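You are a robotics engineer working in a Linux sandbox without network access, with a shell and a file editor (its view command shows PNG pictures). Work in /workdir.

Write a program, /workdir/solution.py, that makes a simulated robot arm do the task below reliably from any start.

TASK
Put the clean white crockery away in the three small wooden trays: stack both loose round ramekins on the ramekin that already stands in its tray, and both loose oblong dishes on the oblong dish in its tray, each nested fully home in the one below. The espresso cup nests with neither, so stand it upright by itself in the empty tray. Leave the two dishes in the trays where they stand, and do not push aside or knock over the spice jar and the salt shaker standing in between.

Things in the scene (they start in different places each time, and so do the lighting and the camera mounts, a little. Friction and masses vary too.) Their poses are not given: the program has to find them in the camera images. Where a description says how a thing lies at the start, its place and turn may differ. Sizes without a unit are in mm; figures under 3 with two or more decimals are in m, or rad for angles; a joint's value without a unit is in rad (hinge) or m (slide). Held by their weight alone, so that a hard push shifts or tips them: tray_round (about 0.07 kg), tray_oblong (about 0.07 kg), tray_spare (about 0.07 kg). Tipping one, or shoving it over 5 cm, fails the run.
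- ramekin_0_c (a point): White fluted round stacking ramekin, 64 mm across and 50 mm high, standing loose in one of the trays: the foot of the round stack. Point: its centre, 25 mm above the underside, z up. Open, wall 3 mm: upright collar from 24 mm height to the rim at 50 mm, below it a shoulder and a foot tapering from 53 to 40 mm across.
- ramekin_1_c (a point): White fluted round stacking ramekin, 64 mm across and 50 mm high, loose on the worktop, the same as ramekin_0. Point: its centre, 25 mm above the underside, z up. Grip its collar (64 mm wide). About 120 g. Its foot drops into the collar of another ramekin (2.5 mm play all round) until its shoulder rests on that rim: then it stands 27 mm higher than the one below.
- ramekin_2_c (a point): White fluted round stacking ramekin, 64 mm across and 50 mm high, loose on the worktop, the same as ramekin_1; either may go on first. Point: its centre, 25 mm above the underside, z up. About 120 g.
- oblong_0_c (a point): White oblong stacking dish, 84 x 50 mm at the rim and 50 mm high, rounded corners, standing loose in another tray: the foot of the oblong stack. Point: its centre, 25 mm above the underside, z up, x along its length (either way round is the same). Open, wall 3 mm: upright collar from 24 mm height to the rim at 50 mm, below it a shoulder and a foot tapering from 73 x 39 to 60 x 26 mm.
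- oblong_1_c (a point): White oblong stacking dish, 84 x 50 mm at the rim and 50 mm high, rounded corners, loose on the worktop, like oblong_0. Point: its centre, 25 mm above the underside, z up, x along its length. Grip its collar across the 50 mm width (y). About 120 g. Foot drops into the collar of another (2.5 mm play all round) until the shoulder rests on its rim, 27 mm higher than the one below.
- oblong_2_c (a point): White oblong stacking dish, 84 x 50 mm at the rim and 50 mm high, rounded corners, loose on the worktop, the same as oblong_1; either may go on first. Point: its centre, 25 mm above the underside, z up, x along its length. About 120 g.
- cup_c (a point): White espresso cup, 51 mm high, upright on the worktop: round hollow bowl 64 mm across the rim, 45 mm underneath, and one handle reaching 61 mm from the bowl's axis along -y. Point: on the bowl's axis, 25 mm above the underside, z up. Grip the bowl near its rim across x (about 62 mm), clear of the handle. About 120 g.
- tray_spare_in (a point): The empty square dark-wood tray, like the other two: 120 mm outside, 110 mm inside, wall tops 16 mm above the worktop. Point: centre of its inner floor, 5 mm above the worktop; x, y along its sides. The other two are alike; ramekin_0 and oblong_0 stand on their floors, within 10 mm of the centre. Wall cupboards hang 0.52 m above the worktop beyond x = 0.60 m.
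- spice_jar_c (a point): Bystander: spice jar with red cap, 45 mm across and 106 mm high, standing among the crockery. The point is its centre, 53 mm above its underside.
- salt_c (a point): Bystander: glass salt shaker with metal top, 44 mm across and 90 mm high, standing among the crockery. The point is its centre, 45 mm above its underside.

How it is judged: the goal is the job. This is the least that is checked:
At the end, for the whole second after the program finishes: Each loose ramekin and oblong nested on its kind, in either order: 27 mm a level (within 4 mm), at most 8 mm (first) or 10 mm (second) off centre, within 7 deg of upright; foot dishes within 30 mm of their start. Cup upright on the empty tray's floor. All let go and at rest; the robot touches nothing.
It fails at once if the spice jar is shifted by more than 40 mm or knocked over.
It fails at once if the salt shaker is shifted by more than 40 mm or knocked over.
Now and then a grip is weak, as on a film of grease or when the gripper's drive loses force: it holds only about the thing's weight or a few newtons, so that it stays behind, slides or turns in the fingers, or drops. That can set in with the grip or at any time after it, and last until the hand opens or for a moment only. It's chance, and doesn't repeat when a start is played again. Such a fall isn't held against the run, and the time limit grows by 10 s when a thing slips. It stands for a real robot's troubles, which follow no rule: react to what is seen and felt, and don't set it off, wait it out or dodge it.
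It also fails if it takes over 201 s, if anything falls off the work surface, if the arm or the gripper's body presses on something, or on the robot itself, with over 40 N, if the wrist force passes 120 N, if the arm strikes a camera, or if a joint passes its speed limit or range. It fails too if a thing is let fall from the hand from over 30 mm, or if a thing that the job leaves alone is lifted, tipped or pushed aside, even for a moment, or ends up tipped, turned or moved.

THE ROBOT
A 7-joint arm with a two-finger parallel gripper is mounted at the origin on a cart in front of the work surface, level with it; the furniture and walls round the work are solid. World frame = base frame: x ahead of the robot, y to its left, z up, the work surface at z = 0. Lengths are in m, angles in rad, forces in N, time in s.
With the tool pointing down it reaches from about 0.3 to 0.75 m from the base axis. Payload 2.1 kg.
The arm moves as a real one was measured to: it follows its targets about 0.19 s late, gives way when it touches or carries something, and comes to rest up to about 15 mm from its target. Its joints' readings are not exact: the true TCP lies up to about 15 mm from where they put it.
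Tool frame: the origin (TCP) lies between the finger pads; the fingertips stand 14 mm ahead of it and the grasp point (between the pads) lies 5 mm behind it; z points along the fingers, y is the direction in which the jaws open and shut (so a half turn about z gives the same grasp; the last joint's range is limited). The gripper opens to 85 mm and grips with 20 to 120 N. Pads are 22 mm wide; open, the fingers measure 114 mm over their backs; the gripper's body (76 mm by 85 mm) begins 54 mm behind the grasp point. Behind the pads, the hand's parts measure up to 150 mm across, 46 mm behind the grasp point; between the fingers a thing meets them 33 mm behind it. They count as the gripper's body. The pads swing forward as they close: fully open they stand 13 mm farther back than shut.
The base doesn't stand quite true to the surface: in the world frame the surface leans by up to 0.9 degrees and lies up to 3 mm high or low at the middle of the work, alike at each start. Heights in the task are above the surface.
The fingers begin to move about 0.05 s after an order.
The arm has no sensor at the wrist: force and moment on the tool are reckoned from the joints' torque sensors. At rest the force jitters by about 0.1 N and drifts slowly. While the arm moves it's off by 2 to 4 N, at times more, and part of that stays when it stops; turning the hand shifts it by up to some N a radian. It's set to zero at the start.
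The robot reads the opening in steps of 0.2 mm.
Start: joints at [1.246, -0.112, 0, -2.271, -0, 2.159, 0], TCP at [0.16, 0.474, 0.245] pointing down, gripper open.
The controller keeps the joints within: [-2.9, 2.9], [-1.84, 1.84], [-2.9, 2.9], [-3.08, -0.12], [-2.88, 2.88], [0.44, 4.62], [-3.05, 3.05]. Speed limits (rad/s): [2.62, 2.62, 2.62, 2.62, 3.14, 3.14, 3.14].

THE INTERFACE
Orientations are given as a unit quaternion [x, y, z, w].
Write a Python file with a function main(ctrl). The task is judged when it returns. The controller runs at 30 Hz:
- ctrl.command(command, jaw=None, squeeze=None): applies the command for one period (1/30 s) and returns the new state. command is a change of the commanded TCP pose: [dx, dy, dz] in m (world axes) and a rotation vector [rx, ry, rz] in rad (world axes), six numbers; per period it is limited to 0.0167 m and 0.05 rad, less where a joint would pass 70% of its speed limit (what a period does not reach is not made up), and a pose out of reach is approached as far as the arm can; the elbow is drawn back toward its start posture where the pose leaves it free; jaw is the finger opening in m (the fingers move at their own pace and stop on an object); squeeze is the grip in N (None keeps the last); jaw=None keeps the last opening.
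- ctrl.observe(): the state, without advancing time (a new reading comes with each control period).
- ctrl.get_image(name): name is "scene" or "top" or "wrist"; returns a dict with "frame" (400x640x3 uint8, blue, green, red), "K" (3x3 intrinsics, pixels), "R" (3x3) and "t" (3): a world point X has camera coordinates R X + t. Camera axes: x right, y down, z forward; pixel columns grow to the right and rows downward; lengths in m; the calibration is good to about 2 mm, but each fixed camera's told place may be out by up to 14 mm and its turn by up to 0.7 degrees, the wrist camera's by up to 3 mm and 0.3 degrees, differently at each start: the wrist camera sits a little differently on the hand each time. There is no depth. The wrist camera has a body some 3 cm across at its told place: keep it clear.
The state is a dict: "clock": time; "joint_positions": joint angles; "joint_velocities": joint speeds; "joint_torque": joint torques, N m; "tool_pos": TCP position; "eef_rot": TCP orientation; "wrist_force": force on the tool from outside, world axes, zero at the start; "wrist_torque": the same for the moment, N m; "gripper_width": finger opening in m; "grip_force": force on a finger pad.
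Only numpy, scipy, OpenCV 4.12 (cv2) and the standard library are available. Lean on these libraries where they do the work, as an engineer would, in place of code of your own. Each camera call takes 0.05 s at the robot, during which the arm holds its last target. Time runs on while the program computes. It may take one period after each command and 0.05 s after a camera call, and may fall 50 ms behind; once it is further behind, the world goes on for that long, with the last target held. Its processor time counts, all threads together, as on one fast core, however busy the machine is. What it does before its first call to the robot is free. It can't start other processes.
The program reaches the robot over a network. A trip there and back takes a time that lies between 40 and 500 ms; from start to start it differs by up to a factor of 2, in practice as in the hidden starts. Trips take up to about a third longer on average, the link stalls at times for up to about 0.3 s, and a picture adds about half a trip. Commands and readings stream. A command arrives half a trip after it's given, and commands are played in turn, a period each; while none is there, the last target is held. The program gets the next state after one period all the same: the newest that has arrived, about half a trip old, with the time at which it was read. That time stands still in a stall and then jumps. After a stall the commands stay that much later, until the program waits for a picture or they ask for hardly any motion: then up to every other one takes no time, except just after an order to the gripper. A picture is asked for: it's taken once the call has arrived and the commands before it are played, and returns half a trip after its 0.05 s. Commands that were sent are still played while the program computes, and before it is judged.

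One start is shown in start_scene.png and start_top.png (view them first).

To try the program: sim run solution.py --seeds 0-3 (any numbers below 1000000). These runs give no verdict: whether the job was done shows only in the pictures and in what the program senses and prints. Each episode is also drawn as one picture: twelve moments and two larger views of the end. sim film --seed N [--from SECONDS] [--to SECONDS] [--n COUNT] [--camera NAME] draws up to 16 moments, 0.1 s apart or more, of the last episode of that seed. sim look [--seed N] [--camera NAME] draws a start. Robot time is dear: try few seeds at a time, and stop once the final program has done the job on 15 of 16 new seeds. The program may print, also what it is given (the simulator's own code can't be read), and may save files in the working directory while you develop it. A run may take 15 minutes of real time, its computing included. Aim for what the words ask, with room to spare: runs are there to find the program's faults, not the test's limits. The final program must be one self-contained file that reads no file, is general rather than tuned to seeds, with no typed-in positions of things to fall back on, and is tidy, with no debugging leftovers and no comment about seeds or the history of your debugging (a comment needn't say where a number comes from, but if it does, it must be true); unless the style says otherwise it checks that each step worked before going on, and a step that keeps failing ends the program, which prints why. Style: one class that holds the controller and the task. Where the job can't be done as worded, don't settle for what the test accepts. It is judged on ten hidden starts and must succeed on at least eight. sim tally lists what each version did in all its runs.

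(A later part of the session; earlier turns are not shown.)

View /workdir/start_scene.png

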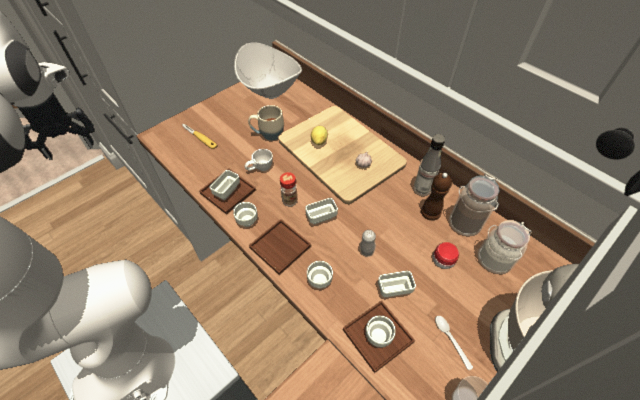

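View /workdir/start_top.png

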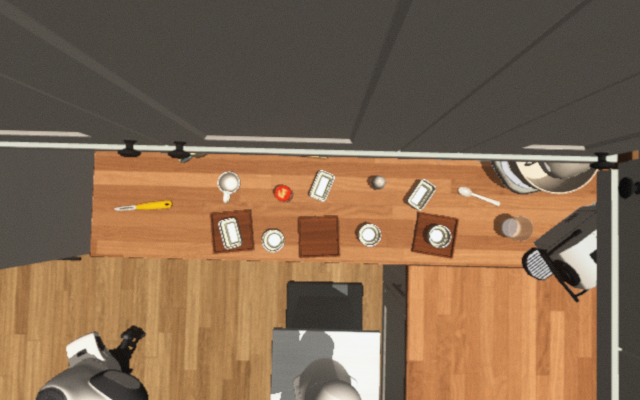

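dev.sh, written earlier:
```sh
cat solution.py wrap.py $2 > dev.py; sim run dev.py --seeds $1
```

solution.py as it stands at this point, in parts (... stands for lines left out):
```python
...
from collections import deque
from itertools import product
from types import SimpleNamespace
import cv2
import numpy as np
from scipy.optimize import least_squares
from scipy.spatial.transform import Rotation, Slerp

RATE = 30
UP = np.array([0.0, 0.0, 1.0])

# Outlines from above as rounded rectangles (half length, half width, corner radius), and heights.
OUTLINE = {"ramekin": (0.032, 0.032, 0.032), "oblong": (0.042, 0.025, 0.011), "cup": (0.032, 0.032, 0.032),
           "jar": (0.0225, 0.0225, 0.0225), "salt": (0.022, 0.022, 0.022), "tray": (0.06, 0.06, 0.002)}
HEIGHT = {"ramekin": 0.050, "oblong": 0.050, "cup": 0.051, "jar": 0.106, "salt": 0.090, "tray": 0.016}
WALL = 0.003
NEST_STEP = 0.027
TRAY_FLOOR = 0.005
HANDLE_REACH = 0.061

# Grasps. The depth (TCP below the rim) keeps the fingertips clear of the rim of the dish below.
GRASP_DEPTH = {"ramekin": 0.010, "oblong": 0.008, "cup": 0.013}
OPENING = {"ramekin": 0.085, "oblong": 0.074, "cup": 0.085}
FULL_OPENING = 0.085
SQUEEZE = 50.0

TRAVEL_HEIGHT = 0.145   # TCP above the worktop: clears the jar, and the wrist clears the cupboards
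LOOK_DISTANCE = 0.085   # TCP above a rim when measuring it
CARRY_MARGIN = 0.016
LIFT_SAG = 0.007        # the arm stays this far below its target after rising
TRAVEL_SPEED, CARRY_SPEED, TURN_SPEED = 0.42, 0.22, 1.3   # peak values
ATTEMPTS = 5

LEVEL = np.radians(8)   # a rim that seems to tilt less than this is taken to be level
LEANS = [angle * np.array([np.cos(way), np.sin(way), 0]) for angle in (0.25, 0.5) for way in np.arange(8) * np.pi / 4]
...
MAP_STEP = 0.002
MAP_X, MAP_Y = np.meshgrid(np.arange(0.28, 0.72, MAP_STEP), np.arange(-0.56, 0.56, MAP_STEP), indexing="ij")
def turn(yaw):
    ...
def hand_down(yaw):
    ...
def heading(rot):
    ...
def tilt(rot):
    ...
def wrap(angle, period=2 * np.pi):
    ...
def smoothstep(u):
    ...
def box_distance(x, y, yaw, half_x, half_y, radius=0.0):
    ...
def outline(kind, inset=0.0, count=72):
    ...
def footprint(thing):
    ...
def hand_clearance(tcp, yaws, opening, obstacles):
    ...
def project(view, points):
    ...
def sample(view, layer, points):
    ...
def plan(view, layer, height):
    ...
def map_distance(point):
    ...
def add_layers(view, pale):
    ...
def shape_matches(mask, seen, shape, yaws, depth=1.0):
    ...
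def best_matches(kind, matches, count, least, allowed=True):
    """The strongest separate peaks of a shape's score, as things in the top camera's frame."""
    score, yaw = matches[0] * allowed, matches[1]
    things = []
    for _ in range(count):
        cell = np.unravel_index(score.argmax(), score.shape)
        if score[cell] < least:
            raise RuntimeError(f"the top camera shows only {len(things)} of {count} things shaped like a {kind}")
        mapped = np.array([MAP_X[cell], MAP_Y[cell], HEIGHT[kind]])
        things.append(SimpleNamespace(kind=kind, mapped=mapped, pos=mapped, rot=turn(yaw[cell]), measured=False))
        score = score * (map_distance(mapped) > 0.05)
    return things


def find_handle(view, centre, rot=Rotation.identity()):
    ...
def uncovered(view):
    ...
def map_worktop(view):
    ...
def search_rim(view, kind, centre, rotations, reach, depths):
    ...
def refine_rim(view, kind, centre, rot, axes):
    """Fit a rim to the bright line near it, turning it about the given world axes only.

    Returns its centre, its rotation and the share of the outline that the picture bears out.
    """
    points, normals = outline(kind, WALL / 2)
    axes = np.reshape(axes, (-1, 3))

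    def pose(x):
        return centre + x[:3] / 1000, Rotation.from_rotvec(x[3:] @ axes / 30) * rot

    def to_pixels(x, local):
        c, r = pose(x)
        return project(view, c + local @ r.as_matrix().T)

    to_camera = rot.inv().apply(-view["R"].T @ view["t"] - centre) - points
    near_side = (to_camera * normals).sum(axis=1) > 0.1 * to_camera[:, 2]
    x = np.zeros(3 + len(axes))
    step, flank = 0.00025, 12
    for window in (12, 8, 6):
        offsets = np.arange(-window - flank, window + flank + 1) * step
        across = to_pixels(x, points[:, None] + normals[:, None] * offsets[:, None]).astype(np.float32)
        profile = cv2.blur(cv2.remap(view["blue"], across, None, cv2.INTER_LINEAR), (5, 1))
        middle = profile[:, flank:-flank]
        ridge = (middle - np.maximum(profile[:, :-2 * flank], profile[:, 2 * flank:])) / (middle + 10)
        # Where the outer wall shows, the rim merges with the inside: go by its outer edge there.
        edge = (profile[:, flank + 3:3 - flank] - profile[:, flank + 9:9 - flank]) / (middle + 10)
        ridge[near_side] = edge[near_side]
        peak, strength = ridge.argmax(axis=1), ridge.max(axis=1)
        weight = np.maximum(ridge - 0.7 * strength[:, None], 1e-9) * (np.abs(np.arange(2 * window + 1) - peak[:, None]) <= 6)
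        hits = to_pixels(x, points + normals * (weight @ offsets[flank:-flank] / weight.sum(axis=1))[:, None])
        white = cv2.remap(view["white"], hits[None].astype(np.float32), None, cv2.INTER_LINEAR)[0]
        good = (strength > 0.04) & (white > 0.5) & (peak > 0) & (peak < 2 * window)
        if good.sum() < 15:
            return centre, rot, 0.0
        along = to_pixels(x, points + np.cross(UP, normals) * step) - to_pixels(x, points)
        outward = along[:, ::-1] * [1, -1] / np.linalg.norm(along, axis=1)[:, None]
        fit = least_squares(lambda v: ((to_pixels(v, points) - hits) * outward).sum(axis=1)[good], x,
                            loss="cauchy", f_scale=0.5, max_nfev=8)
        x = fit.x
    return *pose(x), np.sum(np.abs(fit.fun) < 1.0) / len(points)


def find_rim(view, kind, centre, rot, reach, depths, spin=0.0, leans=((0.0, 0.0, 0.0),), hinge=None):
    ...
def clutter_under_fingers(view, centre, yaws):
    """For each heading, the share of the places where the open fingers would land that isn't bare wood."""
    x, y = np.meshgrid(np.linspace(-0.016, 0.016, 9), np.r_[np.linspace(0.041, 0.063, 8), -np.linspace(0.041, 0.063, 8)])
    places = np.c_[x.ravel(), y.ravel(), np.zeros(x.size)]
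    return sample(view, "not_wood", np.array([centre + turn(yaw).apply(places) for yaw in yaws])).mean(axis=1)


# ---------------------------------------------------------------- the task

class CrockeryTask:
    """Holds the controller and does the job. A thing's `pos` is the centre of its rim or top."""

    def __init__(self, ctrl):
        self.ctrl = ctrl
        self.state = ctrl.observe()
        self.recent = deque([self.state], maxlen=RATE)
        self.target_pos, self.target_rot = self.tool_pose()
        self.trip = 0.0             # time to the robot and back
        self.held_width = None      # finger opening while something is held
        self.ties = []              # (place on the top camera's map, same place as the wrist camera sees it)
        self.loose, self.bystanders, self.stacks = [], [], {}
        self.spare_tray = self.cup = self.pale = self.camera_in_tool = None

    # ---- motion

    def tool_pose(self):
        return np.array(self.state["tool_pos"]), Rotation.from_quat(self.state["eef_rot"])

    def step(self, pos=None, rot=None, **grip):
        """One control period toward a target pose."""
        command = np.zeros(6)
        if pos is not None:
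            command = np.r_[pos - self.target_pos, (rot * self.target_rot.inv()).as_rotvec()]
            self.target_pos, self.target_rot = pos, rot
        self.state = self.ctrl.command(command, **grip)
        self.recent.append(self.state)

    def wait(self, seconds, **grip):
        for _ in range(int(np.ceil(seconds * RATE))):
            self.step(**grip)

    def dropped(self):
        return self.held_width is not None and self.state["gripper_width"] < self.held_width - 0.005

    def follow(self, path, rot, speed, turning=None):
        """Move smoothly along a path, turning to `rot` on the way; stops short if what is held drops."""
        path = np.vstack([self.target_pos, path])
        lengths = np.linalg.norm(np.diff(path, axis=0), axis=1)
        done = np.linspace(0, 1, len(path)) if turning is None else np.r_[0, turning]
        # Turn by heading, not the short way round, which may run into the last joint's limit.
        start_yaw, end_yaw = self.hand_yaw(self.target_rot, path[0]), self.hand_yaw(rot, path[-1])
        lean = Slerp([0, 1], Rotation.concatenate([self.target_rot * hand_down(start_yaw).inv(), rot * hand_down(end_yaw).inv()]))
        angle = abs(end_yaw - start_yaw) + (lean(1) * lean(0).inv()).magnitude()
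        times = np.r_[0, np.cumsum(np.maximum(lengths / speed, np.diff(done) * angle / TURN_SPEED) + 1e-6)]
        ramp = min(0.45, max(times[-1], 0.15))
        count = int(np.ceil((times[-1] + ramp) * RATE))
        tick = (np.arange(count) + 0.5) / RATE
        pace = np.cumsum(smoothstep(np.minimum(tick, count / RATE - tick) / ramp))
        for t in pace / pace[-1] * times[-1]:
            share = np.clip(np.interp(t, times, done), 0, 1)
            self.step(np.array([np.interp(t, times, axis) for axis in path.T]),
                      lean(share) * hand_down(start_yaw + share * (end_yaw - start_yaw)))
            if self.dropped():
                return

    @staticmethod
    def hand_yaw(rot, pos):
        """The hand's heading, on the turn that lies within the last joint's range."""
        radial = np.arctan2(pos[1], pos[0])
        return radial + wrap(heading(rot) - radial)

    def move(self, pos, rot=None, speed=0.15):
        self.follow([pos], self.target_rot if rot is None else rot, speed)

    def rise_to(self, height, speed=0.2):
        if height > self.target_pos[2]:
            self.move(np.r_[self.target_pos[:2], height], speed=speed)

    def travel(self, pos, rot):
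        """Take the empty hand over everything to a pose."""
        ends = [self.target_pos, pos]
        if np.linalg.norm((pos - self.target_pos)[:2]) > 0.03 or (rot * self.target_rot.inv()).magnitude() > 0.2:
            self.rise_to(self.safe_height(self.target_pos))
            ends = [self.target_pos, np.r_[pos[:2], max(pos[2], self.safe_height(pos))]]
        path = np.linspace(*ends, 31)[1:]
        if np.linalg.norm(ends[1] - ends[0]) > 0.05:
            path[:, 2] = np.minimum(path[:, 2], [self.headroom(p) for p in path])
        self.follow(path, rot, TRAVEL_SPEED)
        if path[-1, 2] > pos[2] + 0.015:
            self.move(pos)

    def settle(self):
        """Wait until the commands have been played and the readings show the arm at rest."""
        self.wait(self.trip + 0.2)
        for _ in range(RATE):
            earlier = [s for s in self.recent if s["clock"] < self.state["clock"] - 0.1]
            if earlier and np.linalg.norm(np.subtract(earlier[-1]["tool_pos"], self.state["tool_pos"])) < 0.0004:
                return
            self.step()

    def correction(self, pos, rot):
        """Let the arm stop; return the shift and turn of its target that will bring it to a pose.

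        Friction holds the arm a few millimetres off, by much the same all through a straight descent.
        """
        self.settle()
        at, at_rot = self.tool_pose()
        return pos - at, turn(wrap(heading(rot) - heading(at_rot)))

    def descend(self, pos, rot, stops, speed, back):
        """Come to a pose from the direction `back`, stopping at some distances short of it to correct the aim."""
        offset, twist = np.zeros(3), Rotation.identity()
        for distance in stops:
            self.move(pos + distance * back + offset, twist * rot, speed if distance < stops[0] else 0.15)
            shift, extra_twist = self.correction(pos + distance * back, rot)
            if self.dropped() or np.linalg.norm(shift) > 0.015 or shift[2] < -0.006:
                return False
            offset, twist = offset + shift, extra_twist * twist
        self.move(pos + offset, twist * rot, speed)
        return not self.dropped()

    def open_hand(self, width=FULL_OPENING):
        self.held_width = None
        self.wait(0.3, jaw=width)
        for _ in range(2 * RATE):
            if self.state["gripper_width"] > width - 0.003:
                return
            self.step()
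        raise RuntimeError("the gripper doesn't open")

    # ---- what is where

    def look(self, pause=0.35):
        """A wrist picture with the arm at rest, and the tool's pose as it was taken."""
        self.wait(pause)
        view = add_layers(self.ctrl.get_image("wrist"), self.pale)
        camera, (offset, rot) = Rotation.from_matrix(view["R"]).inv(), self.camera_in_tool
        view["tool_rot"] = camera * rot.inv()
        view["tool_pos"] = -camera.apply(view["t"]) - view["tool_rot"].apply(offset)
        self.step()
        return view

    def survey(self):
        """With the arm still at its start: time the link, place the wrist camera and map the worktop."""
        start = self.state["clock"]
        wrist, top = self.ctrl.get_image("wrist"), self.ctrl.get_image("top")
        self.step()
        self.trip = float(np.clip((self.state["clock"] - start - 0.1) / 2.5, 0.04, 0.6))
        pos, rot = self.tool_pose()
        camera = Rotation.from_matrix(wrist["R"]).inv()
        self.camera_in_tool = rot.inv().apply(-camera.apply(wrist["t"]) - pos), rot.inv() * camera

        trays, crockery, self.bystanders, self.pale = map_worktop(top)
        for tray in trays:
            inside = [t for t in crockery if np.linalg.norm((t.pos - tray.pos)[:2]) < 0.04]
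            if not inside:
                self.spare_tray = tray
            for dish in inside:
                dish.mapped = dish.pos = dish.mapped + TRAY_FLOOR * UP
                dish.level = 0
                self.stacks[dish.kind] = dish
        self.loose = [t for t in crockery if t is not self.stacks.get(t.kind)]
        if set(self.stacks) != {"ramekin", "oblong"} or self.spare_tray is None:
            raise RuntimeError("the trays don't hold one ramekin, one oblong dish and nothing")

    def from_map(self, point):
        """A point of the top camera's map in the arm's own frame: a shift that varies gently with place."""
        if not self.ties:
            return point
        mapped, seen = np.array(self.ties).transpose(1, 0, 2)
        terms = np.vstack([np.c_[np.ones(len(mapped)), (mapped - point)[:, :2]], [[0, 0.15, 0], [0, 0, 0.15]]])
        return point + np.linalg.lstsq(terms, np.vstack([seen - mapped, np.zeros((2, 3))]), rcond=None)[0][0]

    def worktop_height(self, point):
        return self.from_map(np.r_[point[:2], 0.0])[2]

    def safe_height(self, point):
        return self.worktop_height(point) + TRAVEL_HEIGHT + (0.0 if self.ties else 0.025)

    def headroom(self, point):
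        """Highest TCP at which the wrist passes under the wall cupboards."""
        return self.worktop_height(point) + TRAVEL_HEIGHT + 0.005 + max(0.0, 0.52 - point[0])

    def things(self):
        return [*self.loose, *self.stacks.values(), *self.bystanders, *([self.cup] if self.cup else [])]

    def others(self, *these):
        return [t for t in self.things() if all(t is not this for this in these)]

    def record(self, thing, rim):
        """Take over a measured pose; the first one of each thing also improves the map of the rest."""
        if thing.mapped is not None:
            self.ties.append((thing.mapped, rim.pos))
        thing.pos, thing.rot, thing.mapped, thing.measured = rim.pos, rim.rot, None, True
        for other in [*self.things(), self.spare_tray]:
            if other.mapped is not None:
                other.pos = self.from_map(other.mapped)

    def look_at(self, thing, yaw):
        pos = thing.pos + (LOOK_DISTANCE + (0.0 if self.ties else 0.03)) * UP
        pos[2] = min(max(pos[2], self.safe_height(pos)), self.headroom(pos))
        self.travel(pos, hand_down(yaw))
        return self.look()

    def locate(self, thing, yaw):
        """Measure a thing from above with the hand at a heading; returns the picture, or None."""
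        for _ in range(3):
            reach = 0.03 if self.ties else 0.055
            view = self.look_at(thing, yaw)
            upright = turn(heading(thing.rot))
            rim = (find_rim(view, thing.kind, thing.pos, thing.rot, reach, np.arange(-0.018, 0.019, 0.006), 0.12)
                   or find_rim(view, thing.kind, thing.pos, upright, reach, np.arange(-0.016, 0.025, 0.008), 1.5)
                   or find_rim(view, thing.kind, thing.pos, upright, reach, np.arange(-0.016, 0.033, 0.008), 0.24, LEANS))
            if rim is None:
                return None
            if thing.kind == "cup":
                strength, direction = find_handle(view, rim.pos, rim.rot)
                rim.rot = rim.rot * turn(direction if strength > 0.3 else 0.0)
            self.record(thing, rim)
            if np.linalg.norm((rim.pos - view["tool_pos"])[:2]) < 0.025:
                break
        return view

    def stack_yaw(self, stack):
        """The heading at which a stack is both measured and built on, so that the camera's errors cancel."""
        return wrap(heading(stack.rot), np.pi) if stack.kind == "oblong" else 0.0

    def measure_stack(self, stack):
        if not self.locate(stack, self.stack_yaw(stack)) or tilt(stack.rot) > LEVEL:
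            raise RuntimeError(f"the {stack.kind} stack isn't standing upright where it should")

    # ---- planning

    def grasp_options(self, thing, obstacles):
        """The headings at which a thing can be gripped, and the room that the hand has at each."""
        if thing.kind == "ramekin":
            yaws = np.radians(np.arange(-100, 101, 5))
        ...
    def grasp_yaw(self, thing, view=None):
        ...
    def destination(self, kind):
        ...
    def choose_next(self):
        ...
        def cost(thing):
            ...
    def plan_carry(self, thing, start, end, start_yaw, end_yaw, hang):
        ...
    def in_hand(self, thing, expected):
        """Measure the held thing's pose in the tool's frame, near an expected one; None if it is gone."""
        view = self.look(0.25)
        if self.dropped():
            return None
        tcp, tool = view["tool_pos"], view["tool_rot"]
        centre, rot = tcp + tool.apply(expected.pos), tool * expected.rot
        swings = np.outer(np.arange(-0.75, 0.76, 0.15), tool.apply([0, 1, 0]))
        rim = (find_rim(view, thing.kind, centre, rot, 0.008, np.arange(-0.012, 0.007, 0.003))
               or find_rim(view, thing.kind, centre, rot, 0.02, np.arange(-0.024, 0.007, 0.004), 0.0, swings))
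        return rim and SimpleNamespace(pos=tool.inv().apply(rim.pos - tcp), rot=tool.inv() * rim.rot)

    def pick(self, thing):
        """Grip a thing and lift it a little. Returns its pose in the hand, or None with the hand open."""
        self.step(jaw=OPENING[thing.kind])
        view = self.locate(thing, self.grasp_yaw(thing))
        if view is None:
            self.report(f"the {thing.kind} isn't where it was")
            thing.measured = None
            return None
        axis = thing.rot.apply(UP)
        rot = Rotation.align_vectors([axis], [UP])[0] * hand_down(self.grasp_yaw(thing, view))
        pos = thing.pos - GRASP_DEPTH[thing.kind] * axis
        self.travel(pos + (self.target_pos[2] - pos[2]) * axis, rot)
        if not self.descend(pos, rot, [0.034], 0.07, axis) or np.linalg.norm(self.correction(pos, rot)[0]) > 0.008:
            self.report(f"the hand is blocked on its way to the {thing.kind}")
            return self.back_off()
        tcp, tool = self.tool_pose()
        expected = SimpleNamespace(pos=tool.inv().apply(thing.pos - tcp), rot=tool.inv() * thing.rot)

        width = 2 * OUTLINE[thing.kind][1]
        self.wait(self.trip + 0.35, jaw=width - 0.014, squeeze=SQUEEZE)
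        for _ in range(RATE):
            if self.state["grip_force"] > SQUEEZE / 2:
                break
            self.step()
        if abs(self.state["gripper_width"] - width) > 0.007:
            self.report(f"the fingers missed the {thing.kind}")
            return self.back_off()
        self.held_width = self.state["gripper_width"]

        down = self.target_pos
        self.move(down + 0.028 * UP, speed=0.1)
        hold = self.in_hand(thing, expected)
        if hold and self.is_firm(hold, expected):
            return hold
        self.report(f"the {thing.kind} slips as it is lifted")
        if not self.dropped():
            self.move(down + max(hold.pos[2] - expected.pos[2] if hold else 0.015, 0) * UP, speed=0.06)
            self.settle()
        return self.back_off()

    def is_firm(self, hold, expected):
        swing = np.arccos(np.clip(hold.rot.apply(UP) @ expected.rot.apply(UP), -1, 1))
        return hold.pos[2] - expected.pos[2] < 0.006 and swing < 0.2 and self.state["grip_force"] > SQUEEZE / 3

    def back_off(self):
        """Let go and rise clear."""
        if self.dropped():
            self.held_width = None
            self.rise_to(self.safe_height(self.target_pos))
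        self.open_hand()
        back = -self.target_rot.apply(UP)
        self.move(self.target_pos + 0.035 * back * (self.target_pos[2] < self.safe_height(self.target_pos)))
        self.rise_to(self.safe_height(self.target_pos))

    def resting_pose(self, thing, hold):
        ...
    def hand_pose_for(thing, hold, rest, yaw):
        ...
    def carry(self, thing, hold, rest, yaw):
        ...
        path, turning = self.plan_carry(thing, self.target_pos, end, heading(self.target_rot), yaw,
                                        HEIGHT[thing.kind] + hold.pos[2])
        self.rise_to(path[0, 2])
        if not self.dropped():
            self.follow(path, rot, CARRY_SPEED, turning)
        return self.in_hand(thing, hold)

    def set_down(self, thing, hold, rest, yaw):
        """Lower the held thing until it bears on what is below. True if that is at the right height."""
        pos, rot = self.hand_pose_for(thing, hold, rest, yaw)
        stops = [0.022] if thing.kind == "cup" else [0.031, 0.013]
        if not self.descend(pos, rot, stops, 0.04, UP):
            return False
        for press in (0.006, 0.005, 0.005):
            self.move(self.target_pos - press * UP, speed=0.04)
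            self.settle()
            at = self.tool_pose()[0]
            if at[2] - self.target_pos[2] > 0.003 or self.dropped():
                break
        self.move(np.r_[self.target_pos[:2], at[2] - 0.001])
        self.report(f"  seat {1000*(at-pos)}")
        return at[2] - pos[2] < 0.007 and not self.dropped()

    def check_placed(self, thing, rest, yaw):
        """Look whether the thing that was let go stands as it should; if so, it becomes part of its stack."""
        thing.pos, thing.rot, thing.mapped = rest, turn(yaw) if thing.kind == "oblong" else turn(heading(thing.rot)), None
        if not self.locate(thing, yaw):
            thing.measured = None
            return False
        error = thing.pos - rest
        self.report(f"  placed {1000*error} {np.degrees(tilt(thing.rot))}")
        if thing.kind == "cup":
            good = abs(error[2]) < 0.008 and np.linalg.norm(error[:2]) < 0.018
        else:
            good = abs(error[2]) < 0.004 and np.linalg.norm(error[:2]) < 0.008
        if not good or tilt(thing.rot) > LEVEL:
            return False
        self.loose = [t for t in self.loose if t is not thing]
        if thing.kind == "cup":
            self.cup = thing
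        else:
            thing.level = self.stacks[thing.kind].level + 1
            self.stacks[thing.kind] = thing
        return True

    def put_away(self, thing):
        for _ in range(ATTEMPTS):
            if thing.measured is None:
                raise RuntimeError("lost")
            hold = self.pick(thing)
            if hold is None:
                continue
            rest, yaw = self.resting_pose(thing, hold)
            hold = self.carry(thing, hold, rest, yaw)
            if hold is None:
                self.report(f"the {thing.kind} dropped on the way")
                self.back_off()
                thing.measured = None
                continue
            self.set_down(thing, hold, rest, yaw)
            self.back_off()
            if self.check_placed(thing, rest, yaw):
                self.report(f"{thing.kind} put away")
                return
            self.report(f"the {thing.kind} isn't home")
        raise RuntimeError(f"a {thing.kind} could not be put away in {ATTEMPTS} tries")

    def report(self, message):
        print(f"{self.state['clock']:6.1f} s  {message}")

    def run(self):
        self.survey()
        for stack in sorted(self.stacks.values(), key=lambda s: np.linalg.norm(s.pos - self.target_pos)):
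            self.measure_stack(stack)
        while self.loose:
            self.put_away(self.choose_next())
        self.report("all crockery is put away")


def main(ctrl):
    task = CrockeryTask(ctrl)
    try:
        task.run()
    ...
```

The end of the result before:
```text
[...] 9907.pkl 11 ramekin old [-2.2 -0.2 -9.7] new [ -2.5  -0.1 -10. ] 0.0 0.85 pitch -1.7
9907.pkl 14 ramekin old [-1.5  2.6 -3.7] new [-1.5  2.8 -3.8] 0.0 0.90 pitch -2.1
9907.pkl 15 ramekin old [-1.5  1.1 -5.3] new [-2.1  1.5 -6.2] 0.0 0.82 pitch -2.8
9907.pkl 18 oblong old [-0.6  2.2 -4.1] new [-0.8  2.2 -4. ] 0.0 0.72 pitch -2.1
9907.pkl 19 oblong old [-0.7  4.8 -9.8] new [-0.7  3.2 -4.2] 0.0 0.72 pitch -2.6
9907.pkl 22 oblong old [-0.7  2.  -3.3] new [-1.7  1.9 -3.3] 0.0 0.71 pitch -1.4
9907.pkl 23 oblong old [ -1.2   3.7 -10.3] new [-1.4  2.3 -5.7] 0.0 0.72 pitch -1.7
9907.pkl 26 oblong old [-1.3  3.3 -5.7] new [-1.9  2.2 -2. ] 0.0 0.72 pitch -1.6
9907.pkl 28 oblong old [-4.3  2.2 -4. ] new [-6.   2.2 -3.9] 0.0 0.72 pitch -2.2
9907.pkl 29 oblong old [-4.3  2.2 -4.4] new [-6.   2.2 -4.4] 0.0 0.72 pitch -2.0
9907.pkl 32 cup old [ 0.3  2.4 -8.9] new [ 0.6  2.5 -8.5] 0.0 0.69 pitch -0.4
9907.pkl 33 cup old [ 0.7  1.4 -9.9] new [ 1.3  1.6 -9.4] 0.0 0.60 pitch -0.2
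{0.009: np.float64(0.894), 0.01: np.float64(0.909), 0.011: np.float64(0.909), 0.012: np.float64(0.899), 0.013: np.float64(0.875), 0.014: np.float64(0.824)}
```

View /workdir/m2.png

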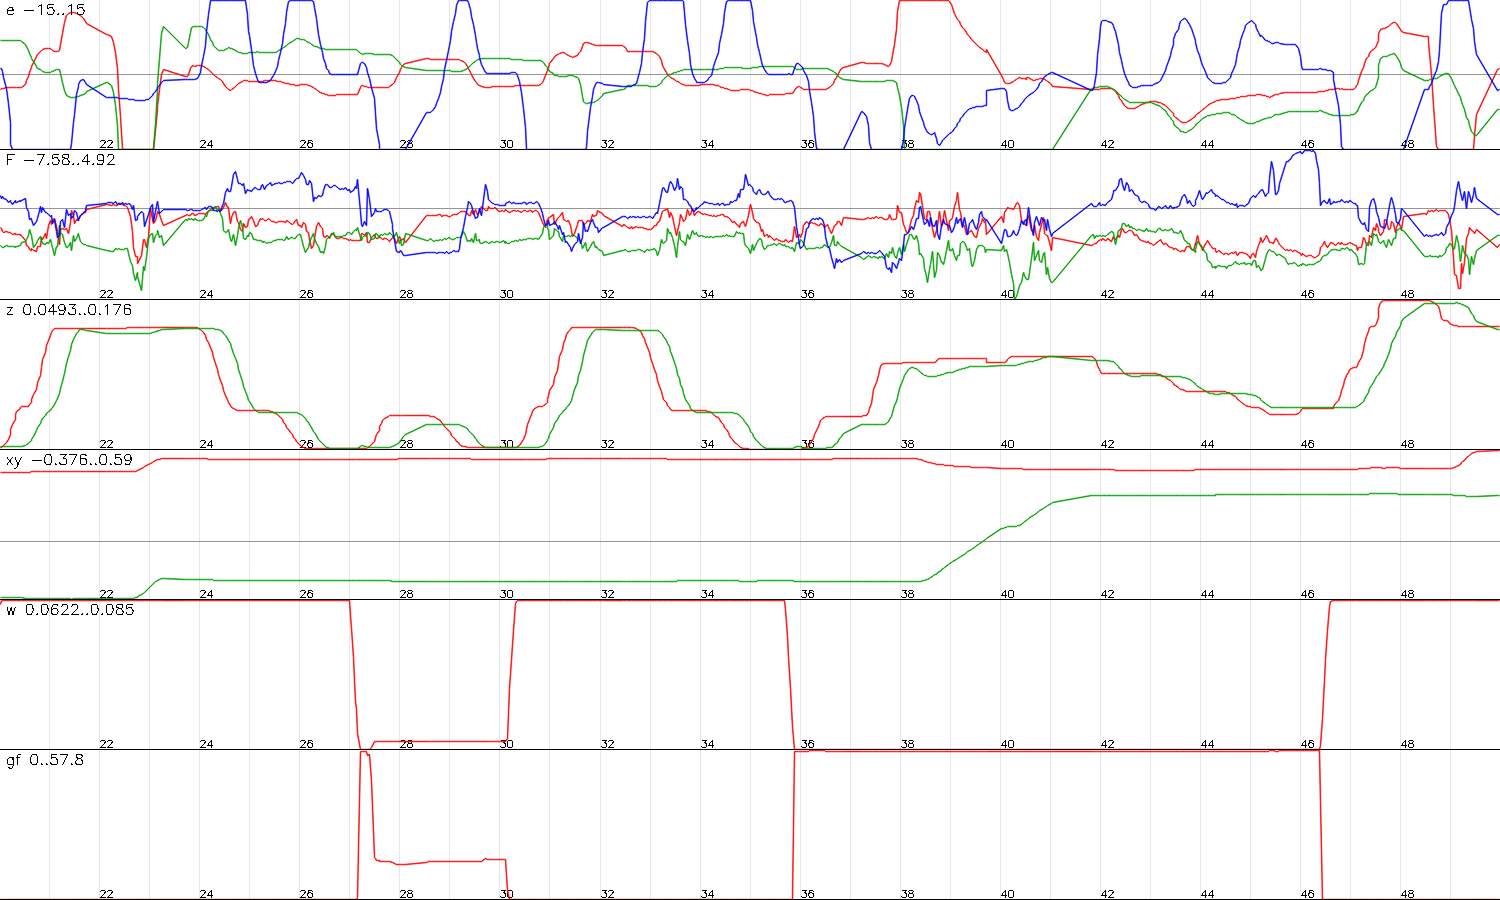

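```bash
cd /workdir; python3 - <<'E'
s=open('solution.py').read()
def rep(a,b,n=1):
    global s
    assert s.count(a)>=1,a
    s=s.replace(a,b)
def between(a,b,new):
    global s
    i=s.index(a); j=s.index(b,i); s=s[:i]+new+s[j:]
rep('(0.042, 0.025, 0.011)','(0.042, 0.025, 0.0105)')
rep('{"ramekin": 0.010, "oblong": 0.008, "cup": 0.013}','{"ramekin": 0.012, "oblong": 0.011, "cup": 0.014}')
rep('LOOK_DISTANCE = 0.085   # TCP above a rim when measuring it\n','FAR_LOOK = 0.085        # TCP above a rim when finding it\nCLOSE_LOOK = 0.028      # and when measuring it\n')
rep('LOOK_DISTANCE','FAR_LOOK')
rep('> 0.1 * to_camera[:, 2]','> (0.35 if kind == "cup" else 0.1) * to_camera[:, 2]')
rep(', measured=False))',', lost=False))')
rep('thing.pos, thing.rot, thing.mapped, thing.measured = rim.pos, rim.rot, None, True','thing.pos, thing.rot, thing.mapped = rim.pos, rim.rot, None')
between('    def record(self','    # ---- planning','''    def record(self, thing, rim, view):
        """Take over a measured pose; the first one of each thing also improves the map of the rest."""
        if thing.kind == "cup":
            strength, direction = find_handle(view, rim.pos, rim.rot)
            rim.rot = rim.rot * turn(direction if strength > 0.3 else 0.0)
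        if thing.mapped is not None:
            self.ties.append((thing.mapped, rim.pos))
        thing.pos, thing.rot, thing.mapped = rim.pos, rim.rot, None
        for other in [*self.things(), self.spare_tray]:
            if other.mapped is not None:
                other.pos = self.from_map(other.mapped)

    def locate(self, thing, yaw):
        """Find a thing from well above, with the hand at a heading; returns the picture, or None."""
        for _ in range(3):
            pos = thing.pos + FAR_LOOK * UP
            pos[2] = min(max(pos[2], self.safe_height(pos)), self.headroom(pos))
            self.travel(pos, hand_down(yaw))
            view = self.look()
            reach = 0.03 if self.ties else 0.055
            upright = turn(heading(thing.rot))
            rim = (find_rim(view, thing.kind, thing.pos, thing.rot, reach, np.arange(-0.018, 0.019, 0.006), 0.12)
                   or find_rim(view, thing.kind, thing.pos, upright, reach, np.arange(-0.016, 0.033, 0.008), 1.5)
                   or find_rim(view, thing.kind, thing.pos, upright, reach, np.arange(-0.016, 0.033, 0.008), 0.12, LEANS))
            if rim is None:
                return None
            self.record(thing, rim, view)
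            if np.linalg.norm((rim.pos - view["tool_pos"])[:2]) < 0.04:
                break
        return view

    def inspect(self, thing, rot, speed=0.15):
        """Measure a thing from just above its rim, where errors in the arm's angles hardly count."""
        self.move(thing.pos - CLOSE_LOOK * rot.apply(UP), rot, speed)
        view = self.look()
        rim = find_rim(view, thing.kind, thing.pos, thing.rot, 0.014, np.arange(-0.008, 0.009, 0.004), 0.12)
        if rim:
            self.record(thing, rim, view)
        return rim and view

    def stack_yaw(self, stack):
        """The heading at which a stack is both measured and built on, so that the camera's errors cancel."""
        return wrap(heading(stack.rot), np.pi) if stack.kind == "oblong" else 0.0

    def measure_stack(self, stack):
        if not (self.locate(stack, self.stack_yaw(stack)) and tilt(stack.rot) < LEVEL
                and self.inspect(stack, hand_down(self.stack_yaw(stack)))):
            raise RuntimeError(f"the {stack.kind} stack isn't standing upright where it should")
        stack.doubtful = False

    def stray_white(self, view):
        """What is white on the top camera's map and isn't one of the known things."""
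        white = (plan(view, "white", 0.04) > 0.5) & uncovered(view)
        for thing in self.things():
            if not thing.lost:
                shift = (self.from_map(thing.pos) - thing.pos if self.ties else np.zeros(3))[:2]
                slant = (thing.pos[2] - 0.04) * -(view["R"].T @ view["t"] + thing.pos) / (view["t"][2] - thing.pos[2])
                points = np.vstack([footprint(thing), footprint(thing) - slant[:2]]) - shift
                cells = np.rint((points - [MAP_X[0, 0], MAP_Y[0, 0]]) / MAP_STEP).astype(np.int32)[:, ::-1]
                known = cv2.fillConvexPoly(np.zeros(white.shape, np.uint8), cv2.convexHull(cells), 1)
                white &= cv2.dilate(known, np.ones((7, 7))) == 0
        return white

    def find_lost(self, thing):
        """Draw the arm back, see from the top where a fallen thing lies, and measure it there."""
        bearing = np.clip(np.arctan2(self.target_pos[1], self.target_pos[0]), -0.6, 0.6)
        self.travel(np.array([0.33 * np.cos(bearing), 0.33 * np.sin(bearing), 0.2]), hand_down(bearing))
        self.wait(0.3)
        stray = self.stray_white(add_layers(self.ctrl.get_image("top"), self.pale)) & ~self.white_clutter
        stray = cv2.morphologyEx(stray.astype(np.uint8), cv2.MORPH_OPEN, np.ones((4, 4), np.uint8))
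        _, _, stats, centres = cv2.connectedComponentsWithStats(stray * (MAP_X > 0.32))
        areas = stats[1:, cv2.CC_STAT_AREA] * MAP_STEP ** 2
        places = [self.from_map(np.r_[[MAP_X[0, 0], MAP_Y[0, 0]] + centres[1 + i, ::-1] * MAP_STEP, HEIGHT[thing.kind]])
                  for i in np.argsort(-areas)[:2] if areas[i] > 0.0003]
        # Out of sight, it lies on or in the dish that it fell nearest to.
        below = min((t for t in self.others(thing) if t.kind in OPENING), key=lambda t: np.linalg.norm((t.pos - thing.pos)[:2]))
        for place in [*places, below.pos + NEST_STEP * UP]:
            self.report(f"  looking at {1000*place}")
            thing.pos, thing.mapped = place, None
            if self.locate(thing, 0.0) and all(np.linalg.norm(thing.pos - t.pos) > 0.015 for t in self.others(thing)):
                thing.lost = False
                return
        raise RuntimeError(f"the {thing.kind} that fell can't be found with its opening up")

''')
rep('''            raise RuntimeError("the trays don't hold one ramekin, one oblong dish and nothing")
''','''            raise RuntimeError("the trays don't hold one ramekin, one oblong dish and nothing")
        self.white_clutter = cv2.dilate(self.stray_white(top).astype(np.uint8), np.ones((5, 5))) > 0
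''')
rep('self.spare_tray = self.cup = self.pale = self.camera_in_tool = None','self.spare_tray = self.cup = self.pale = self.white_clutter = self.camera_in_tool = None')
rep('''        swings = np.outer(np.arange(-0.75, 0.76, 0.15), tool.apply([0, 1, 0]))
        rim = (find_rim(view, thing.kind, centre, rot, 0.008, np.arange(-0.012, 0.007, 0.003))
               or find_rim(view, thing.kind, centre, rot, 0.02, np.arange(-0.024, 0.007, 0.004), 0.0, swings))''','''        hinge = tool.apply([0, 1, 0])
        if thing.kind == "oblong":      # the pads turn it square to themselves
            rot = turn(wrap(heading(tool) - heading(rot), np.pi)) * rot
        rim = (find_rim(view, thing.kind, centre, rot, 0.008, np.arange(-0.012, 0.007, 0.003), hinge=hinge)
               or find_rim(view, thing.kind, centre, rot, 0.02, np.arange(-0.024, 0.007, 0.004),
                           leans=np.outer(np.arange(-0.75, 0.76, 0.15), hinge), hinge=hinge))''')
between('''            thing.measured = None
            return None
        axis''','''        tcp, tool = self.tool_pose()
        expected''','''            thing.lost = True
            return None
        axis = thing.rot.apply(UP)
        rot = Rotation.align_vectors([axis], [UP])[0] * hand_down(self.grasp_yaw(thing, view))
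        self.travel(thing.pos + (self.target_pos[2] - thing.pos[2]) * axis, rot)
        view = self.inspect(thing, rot)
        if view is None:
            self.report(f"the {thing.kind} can't be made out from close by")
            return self.back_off()
        if thing.kind == "oblong":
            rot = turn(wrap(heading(thing.rot) - heading(rot), np.pi)) * rot
        pos = thing.pos - GRASP_DEPTH[thing.kind] * axis
        offset = self.target_pos - view["tool_pos"]
        twist = turn(wrap(heading(self.target_rot) - heading(view["tool_rot"])))
        self.follow([pos + offset + 0.028 * axis, pos + offset], twist * rot, 0.07, [1, 1])
        miss = self.correction(pos, rot)[0]
        self.report(f"  grasp miss {1000*miss}")
        if np.linalg.norm(miss) > 0.008:
            self.report(f"the hand is blocked on its way to the {thing.kind}")
            return self.back_off()
''')
rep('''        if hold and self.is_firm(hold, expected):
''','''        self.report(f"  hold {1000*hold.pos if hold else None} expected {1000*expected.pos} {self.state['grip_force']:.0f}")
        if hold and self.is_firm(hold, expected):
''')
rep("expected.pos[2] < 0.006 and","expected.pos[2] < 0.007 and")
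between('    def descend(self','    def open_hand','''    def lower(self, pos, rot, stops):
        """Come straight down to a pose, stopping at some heights above it to correct the aim; False if blocked."""
        offset, twist = np.zeros(3), Rotation.identity()
        for height in stops:
            self.move(pos + height * UP + offset, twist * rot, 0.04 if height < stops[0] else 0.1)
            shift, extra_twist = self.correction(pos + height * UP, rot)
            if self.dropped() or shift[2] < -0.007:
                return False
            offset, twist = offset + shift, extra_twist * twist
        self.move(pos + offset, twist * rot, 0.04)
        return not self.dropped()

''')
between('    def set_down(self','    def report(self','''    def set_down(self, thing, hold, rest, yaw):
        """Lower the held thing until it bears on what is below, then take the pressure off."""
        pos, rot = self.hand_pose_for(thing, hold, rest, yaw)
        if self.lower(pos, rot, [0.022] if thing.kind == "cup" else [0.031, 0.013]):
            for press in (0.006, 0.005, 0.005):
                self.move(self.target_pos - press * UP, speed=0.04)
                self.settle()
                if self.tool_pose()[0][2] - self.target_pos[2] > 0.003 or self.dropped():
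                    break
        self.report(f"  seat {1000*(self.tool_pose()[0]-pos)}")
        self.move(np.r_[self.target_pos[:2], self.tool_pose()[0][2] - 0.001])
        tcp, tool = self.tool_pose()
        thing.pos, thing.rot = tcp + tool.apply(hold.pos), tool * hold.rot

    def is_home(self, thing):
        """Whether a measured thing stands upright on its stack, or on the empty tray's floor."""
        if thing.kind == "cup":
            error = self.spare_tray.rot.inv().apply(thing.pos - self.spare_tray.pos)
            error[2] -= TRAY_FLOOR + HEIGHT["cup"] - HEIGHT["tray"]
            self.report(f"  placed {1000*error} {np.degrees(tilt(thing.rot))}")
            return tilt(thing.rot) < LEVEL and abs(error[2]) < 0.009 and np.abs(error[:2]).max() < 0.022
        error = thing.pos - self.stacks[thing.kind].pos - NEST_STEP * UP
        self.report(f"  placed {1000*error} {np.degrees(tilt(thing.rot))}")
        return tilt(thing.rot) < LEVEL and abs(error[2]) < 0.004 and np.linalg.norm(error[:2]) < 0.015

    def move_home(self, thing):
        """One try at taking a thing to its place. True if it was let go there and seen again."""
        hold = self.pick(thing)
        if hold is None:
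            return False
        rest, yaw = self.resting_pose(thing, hold)
        hold = self.carry(thing, hold, rest, yaw)
        if hold is None:
            self.report(f"the {thing.kind} has slipped out on the way")
            thing.pos, thing.lost = self.tool_pose()[0], True
            self.back_off()
            return False
        self.set_down(thing, hold, rest, yaw)
        if self.dropped() or tilt(self.target_rot * hand_down(0.0)) > LEVEL:
            self.back_off()
            thing.lost = not self.locate(thing, yaw)
        else:
            self.open_hand()
        if not (thing.lost or self.inspect(thing, hand_down(yaw), 0.1)):
            thing.lost = not self.locate(thing, yaw)
        return not thing.lost

    def put_away(self, thing):
        for _ in range(ATTEMPTS):
            stack = self.stacks.get(thing.kind)
            if thing.lost:
                self.find_lost(thing)
                for other in self.stacks.values():
                    other.doubtful = True
                if self.is_home(thing) and self.inspect(thing, self.target_rot) and self.is_home(thing):
                    break
            if stack and stack.doubtful and np.linalg.norm((thing.pos - stack.pos)[:2]) > 0.055:
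                self.measure_stack(stack)
            if self.move_home(thing) and self.is_home(thing):
                break
        else:
            raise RuntimeError(f"a {thing.kind} could not be put away in {ATTEMPTS} tries")
        self.loose = [t for t in self.loose if t is not thing]
        if stack:
            thing.level, thing.doubtful = stack.level + 1, stack.doubtful
            self.stacks[thing.kind] = thing
        else:
            self.cup = thing
        self.report(f"{thing.kind} put away")

''')
rep('''        self.report("all crockery''','''        self.rise_to(self.safe_height(self.target_pos))
        self.report("all crockery''')
# travel must clear a rim that stands higher than the bystanders
rep('''        return self.worktop_height(point) + TRAVEL_HEIGHT + (0.0 if self.ties else 0.025)''','''        return self.worktop_height(point) + TRAVEL_HEIGHT + (0.0 if self.ties else 0.025)''')
open('solution.py','w').write(s)
E
cat > hook_drop.py <<'E'

def HOOK(task):
    # dev only: open the fingers part-way through the first carry of each piece
    rng=np.random.default_rng(int(task.state['joint_velocities'][0]*1e7)%1000+1)
    done=set(); of=task.follow; oc=task.carry; os_=task.step; st={'n':None}
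    def carry(thing,hold,rest,yaw):
        if id(thing) not in done:
            done.add(id(thing)); d=np.linalg.norm((rest-task.target_pos)[:2]); st['n']=int(22+rng.uniform(.1,1.1)*d/.22*30)
        r=oc(thing,hold,rest,yaw); st['n']=None; return r
    def step(*a,**k):
        if st['n'] is not None:
            st['n']-=1
            if st['n']==0: k['jaw']=task.held_width+.006; task.report('TEST DROP')
            if st['n']==-6: k['jaw']=task.held_width-.013
        os_(*a,**k)
    task.carry=carry; task.step=step
E
bash dev.sh 24; bash dev.sh 3-5 hook_drop.py
```

```text
seed 24: ran (92.02 s, 0.92 s of it while the program computed)
  peaks (forces smoothed over 0.04 s; joint_speed as a share of its limit): {'wrist_N': 12.14, 'joint_speed': 0.51}
  printed:
      15.6 s    grasp miss [ 2.4 -0.9 -2.3]
      17.2 s    hold [-0.1  2.1 -8.1] expected [-0.5  2.4 -8.8] 54
      23.9 s    seat [1.4 0.5 0.4]
      26.1 s    placed [ 0.1 -0.9  1. ] 0.0
      26.1 s  oblong put away
      31.3 s    grasp miss [ 1.8  0.4 -1.6]
      33.1 s    hold [ 0.9  2.2 -8.8] expected [  1.7  -0.3 -10.5] 57
      40.9 s    seat [0.6 0.1 0.3]
      43.0 s    placed [ 1.  -0.6  0.2] 0.0
      43.0 s  ramekin put away
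      48.3 s    grasp miss [ 1.8  1.1 -1.7]
      50.0 s    hold [ 0.1  2.3 -8.5] expected [  1.1  -1.7 -10.3] 57
      56.5 s    seat [ 1.5  0.2 -0.2]
      58.8 s    placed [-0.9  0.9  1.6] 0.0
      58.8 s  ramekin put away
      63.7 s    grasp miss [ 1.3  0.2 -1.9]
      65.3 s    hold [ 0.7  2.2 -6. ] expected [ 1.2  0.4 -9.1] 56
      72.0 s    seat [ 1.1 -0.2 -1.7]
      74.2 s    placed [0.7 0.  1. ] 0.0
      74.2 s  oblong put away
      79.7 s    grasp miss [ 0.  -1.1 -2.4]
      81.4 s    hold [ -0.5   2.4 -10.1] expected [ -0.2   1.  -11.6] 54
      87.7 s    seat [-1.9  1.  -2. ]
      89.8 s    placed [10.   5.1 -2.8] 0.0
      89.8 s  cup put away
      90.3 s  all crockery is put away
    /workdir/d/r222088311.pkl trip 0.17668 supports [0.88, 0.93, 0.89, 0.86, 0.92, 0.93, 0.69, 0.69, 0.93, 0.85, 0.94, 0.71, 0.75, 0.85, 0.94, 0.96, 0.86, 0.72, 0.85, 0.92, 0.93, 0.69, 0.71, 0.93, 0.83, 0.78, 0.62, 0.51, 0.86] cpu 1.6
seed 24 drawn, picture: /workdir/pics/film_9_24.png
1 run
seed 3: ran (6.35 s, 1.32 s of it while the program computed)
  peaks (forces smoothed over 0.04 s; joint_speed as a share of its limit): {'wrist_N': 2.12, 'joint_speed': 0.28}
  printed:
       4.8 s  stopped: the ramekin stack isn't standing upright where it should
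    /workdir/d/r222131132.pkl trip 0.26 supports [0.68] cpu 0.0
seed 4: ran (30.88 s, 1.21 s of it while the program computed)
  peaks (forces smoothed over 0.04 s; joint_speed as a share of its limit): {'wrist_N': 8.89, 'joint_speed': 0.51}
  printed:
      16.9 s    grasp miss [ 1.  -1.2 -2.2]
      18.9 s    hold [-0.4 -0.2 -9.3] expected [ 0.8  1.3 -9.8] 57
      21.6 s  TEST DROP
      23.1 s  the ramekin has slipped out on the way
      25.5 s    looking at [488.7 244.8  55.8]
      27.8 s    placed [  38.6 -125.3  -30.9] 0.0
      29.3 s  stopped: the ramekin stack isn't standing upright where it should
    /workdir/d/r222181996.pkl trip 0.26332 supports [0.86, 0.89, 0.97, 1.0, 0.96, 0.93, 0.86, 0.92, 0.86] cpu 0.5
seed 5: ran (27.5 s, 1.54 s of it while the program computed)
  peaks (forces smoothed over 0.04 s; joint_speed as a share of its limit): {'wrist_N': 9.01, 'joint_speed': 0.55}
  printed:
      15.9 s    grasp miss [ 2.5 -1.6 -3.2]
      17.7 s    hold [ 1.5 -0.9 -7.6] expected [ 2.4  1.4 -8.8] 57
      18.4 s  TEST DROP
      19.6 s  the ramekin has slipped out on the way
      21.8 s    looking at [ 644.  -304.9   55.4]
      24.2 s    looking at [ 465.6 -262.5   85.7]
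      26.1 s  stopped: the ramekin that fell can't be found with its opening up
    /workdir/d/r222181240.pkl trip 0.24668 supports [0.94, 1.0, 0.96, 0.97, 0.97, 0.96, 0.85, None, None, None, 0.93] cpu 0.9
seed 3 drawn, picture: /workdir/pics/film_12_3.png
seed 4 drawn, picture: /workdir/pics/film_12_4.png
seed 5 drawn, picture: /workdir/pics/film_12_5.png
3 run
```

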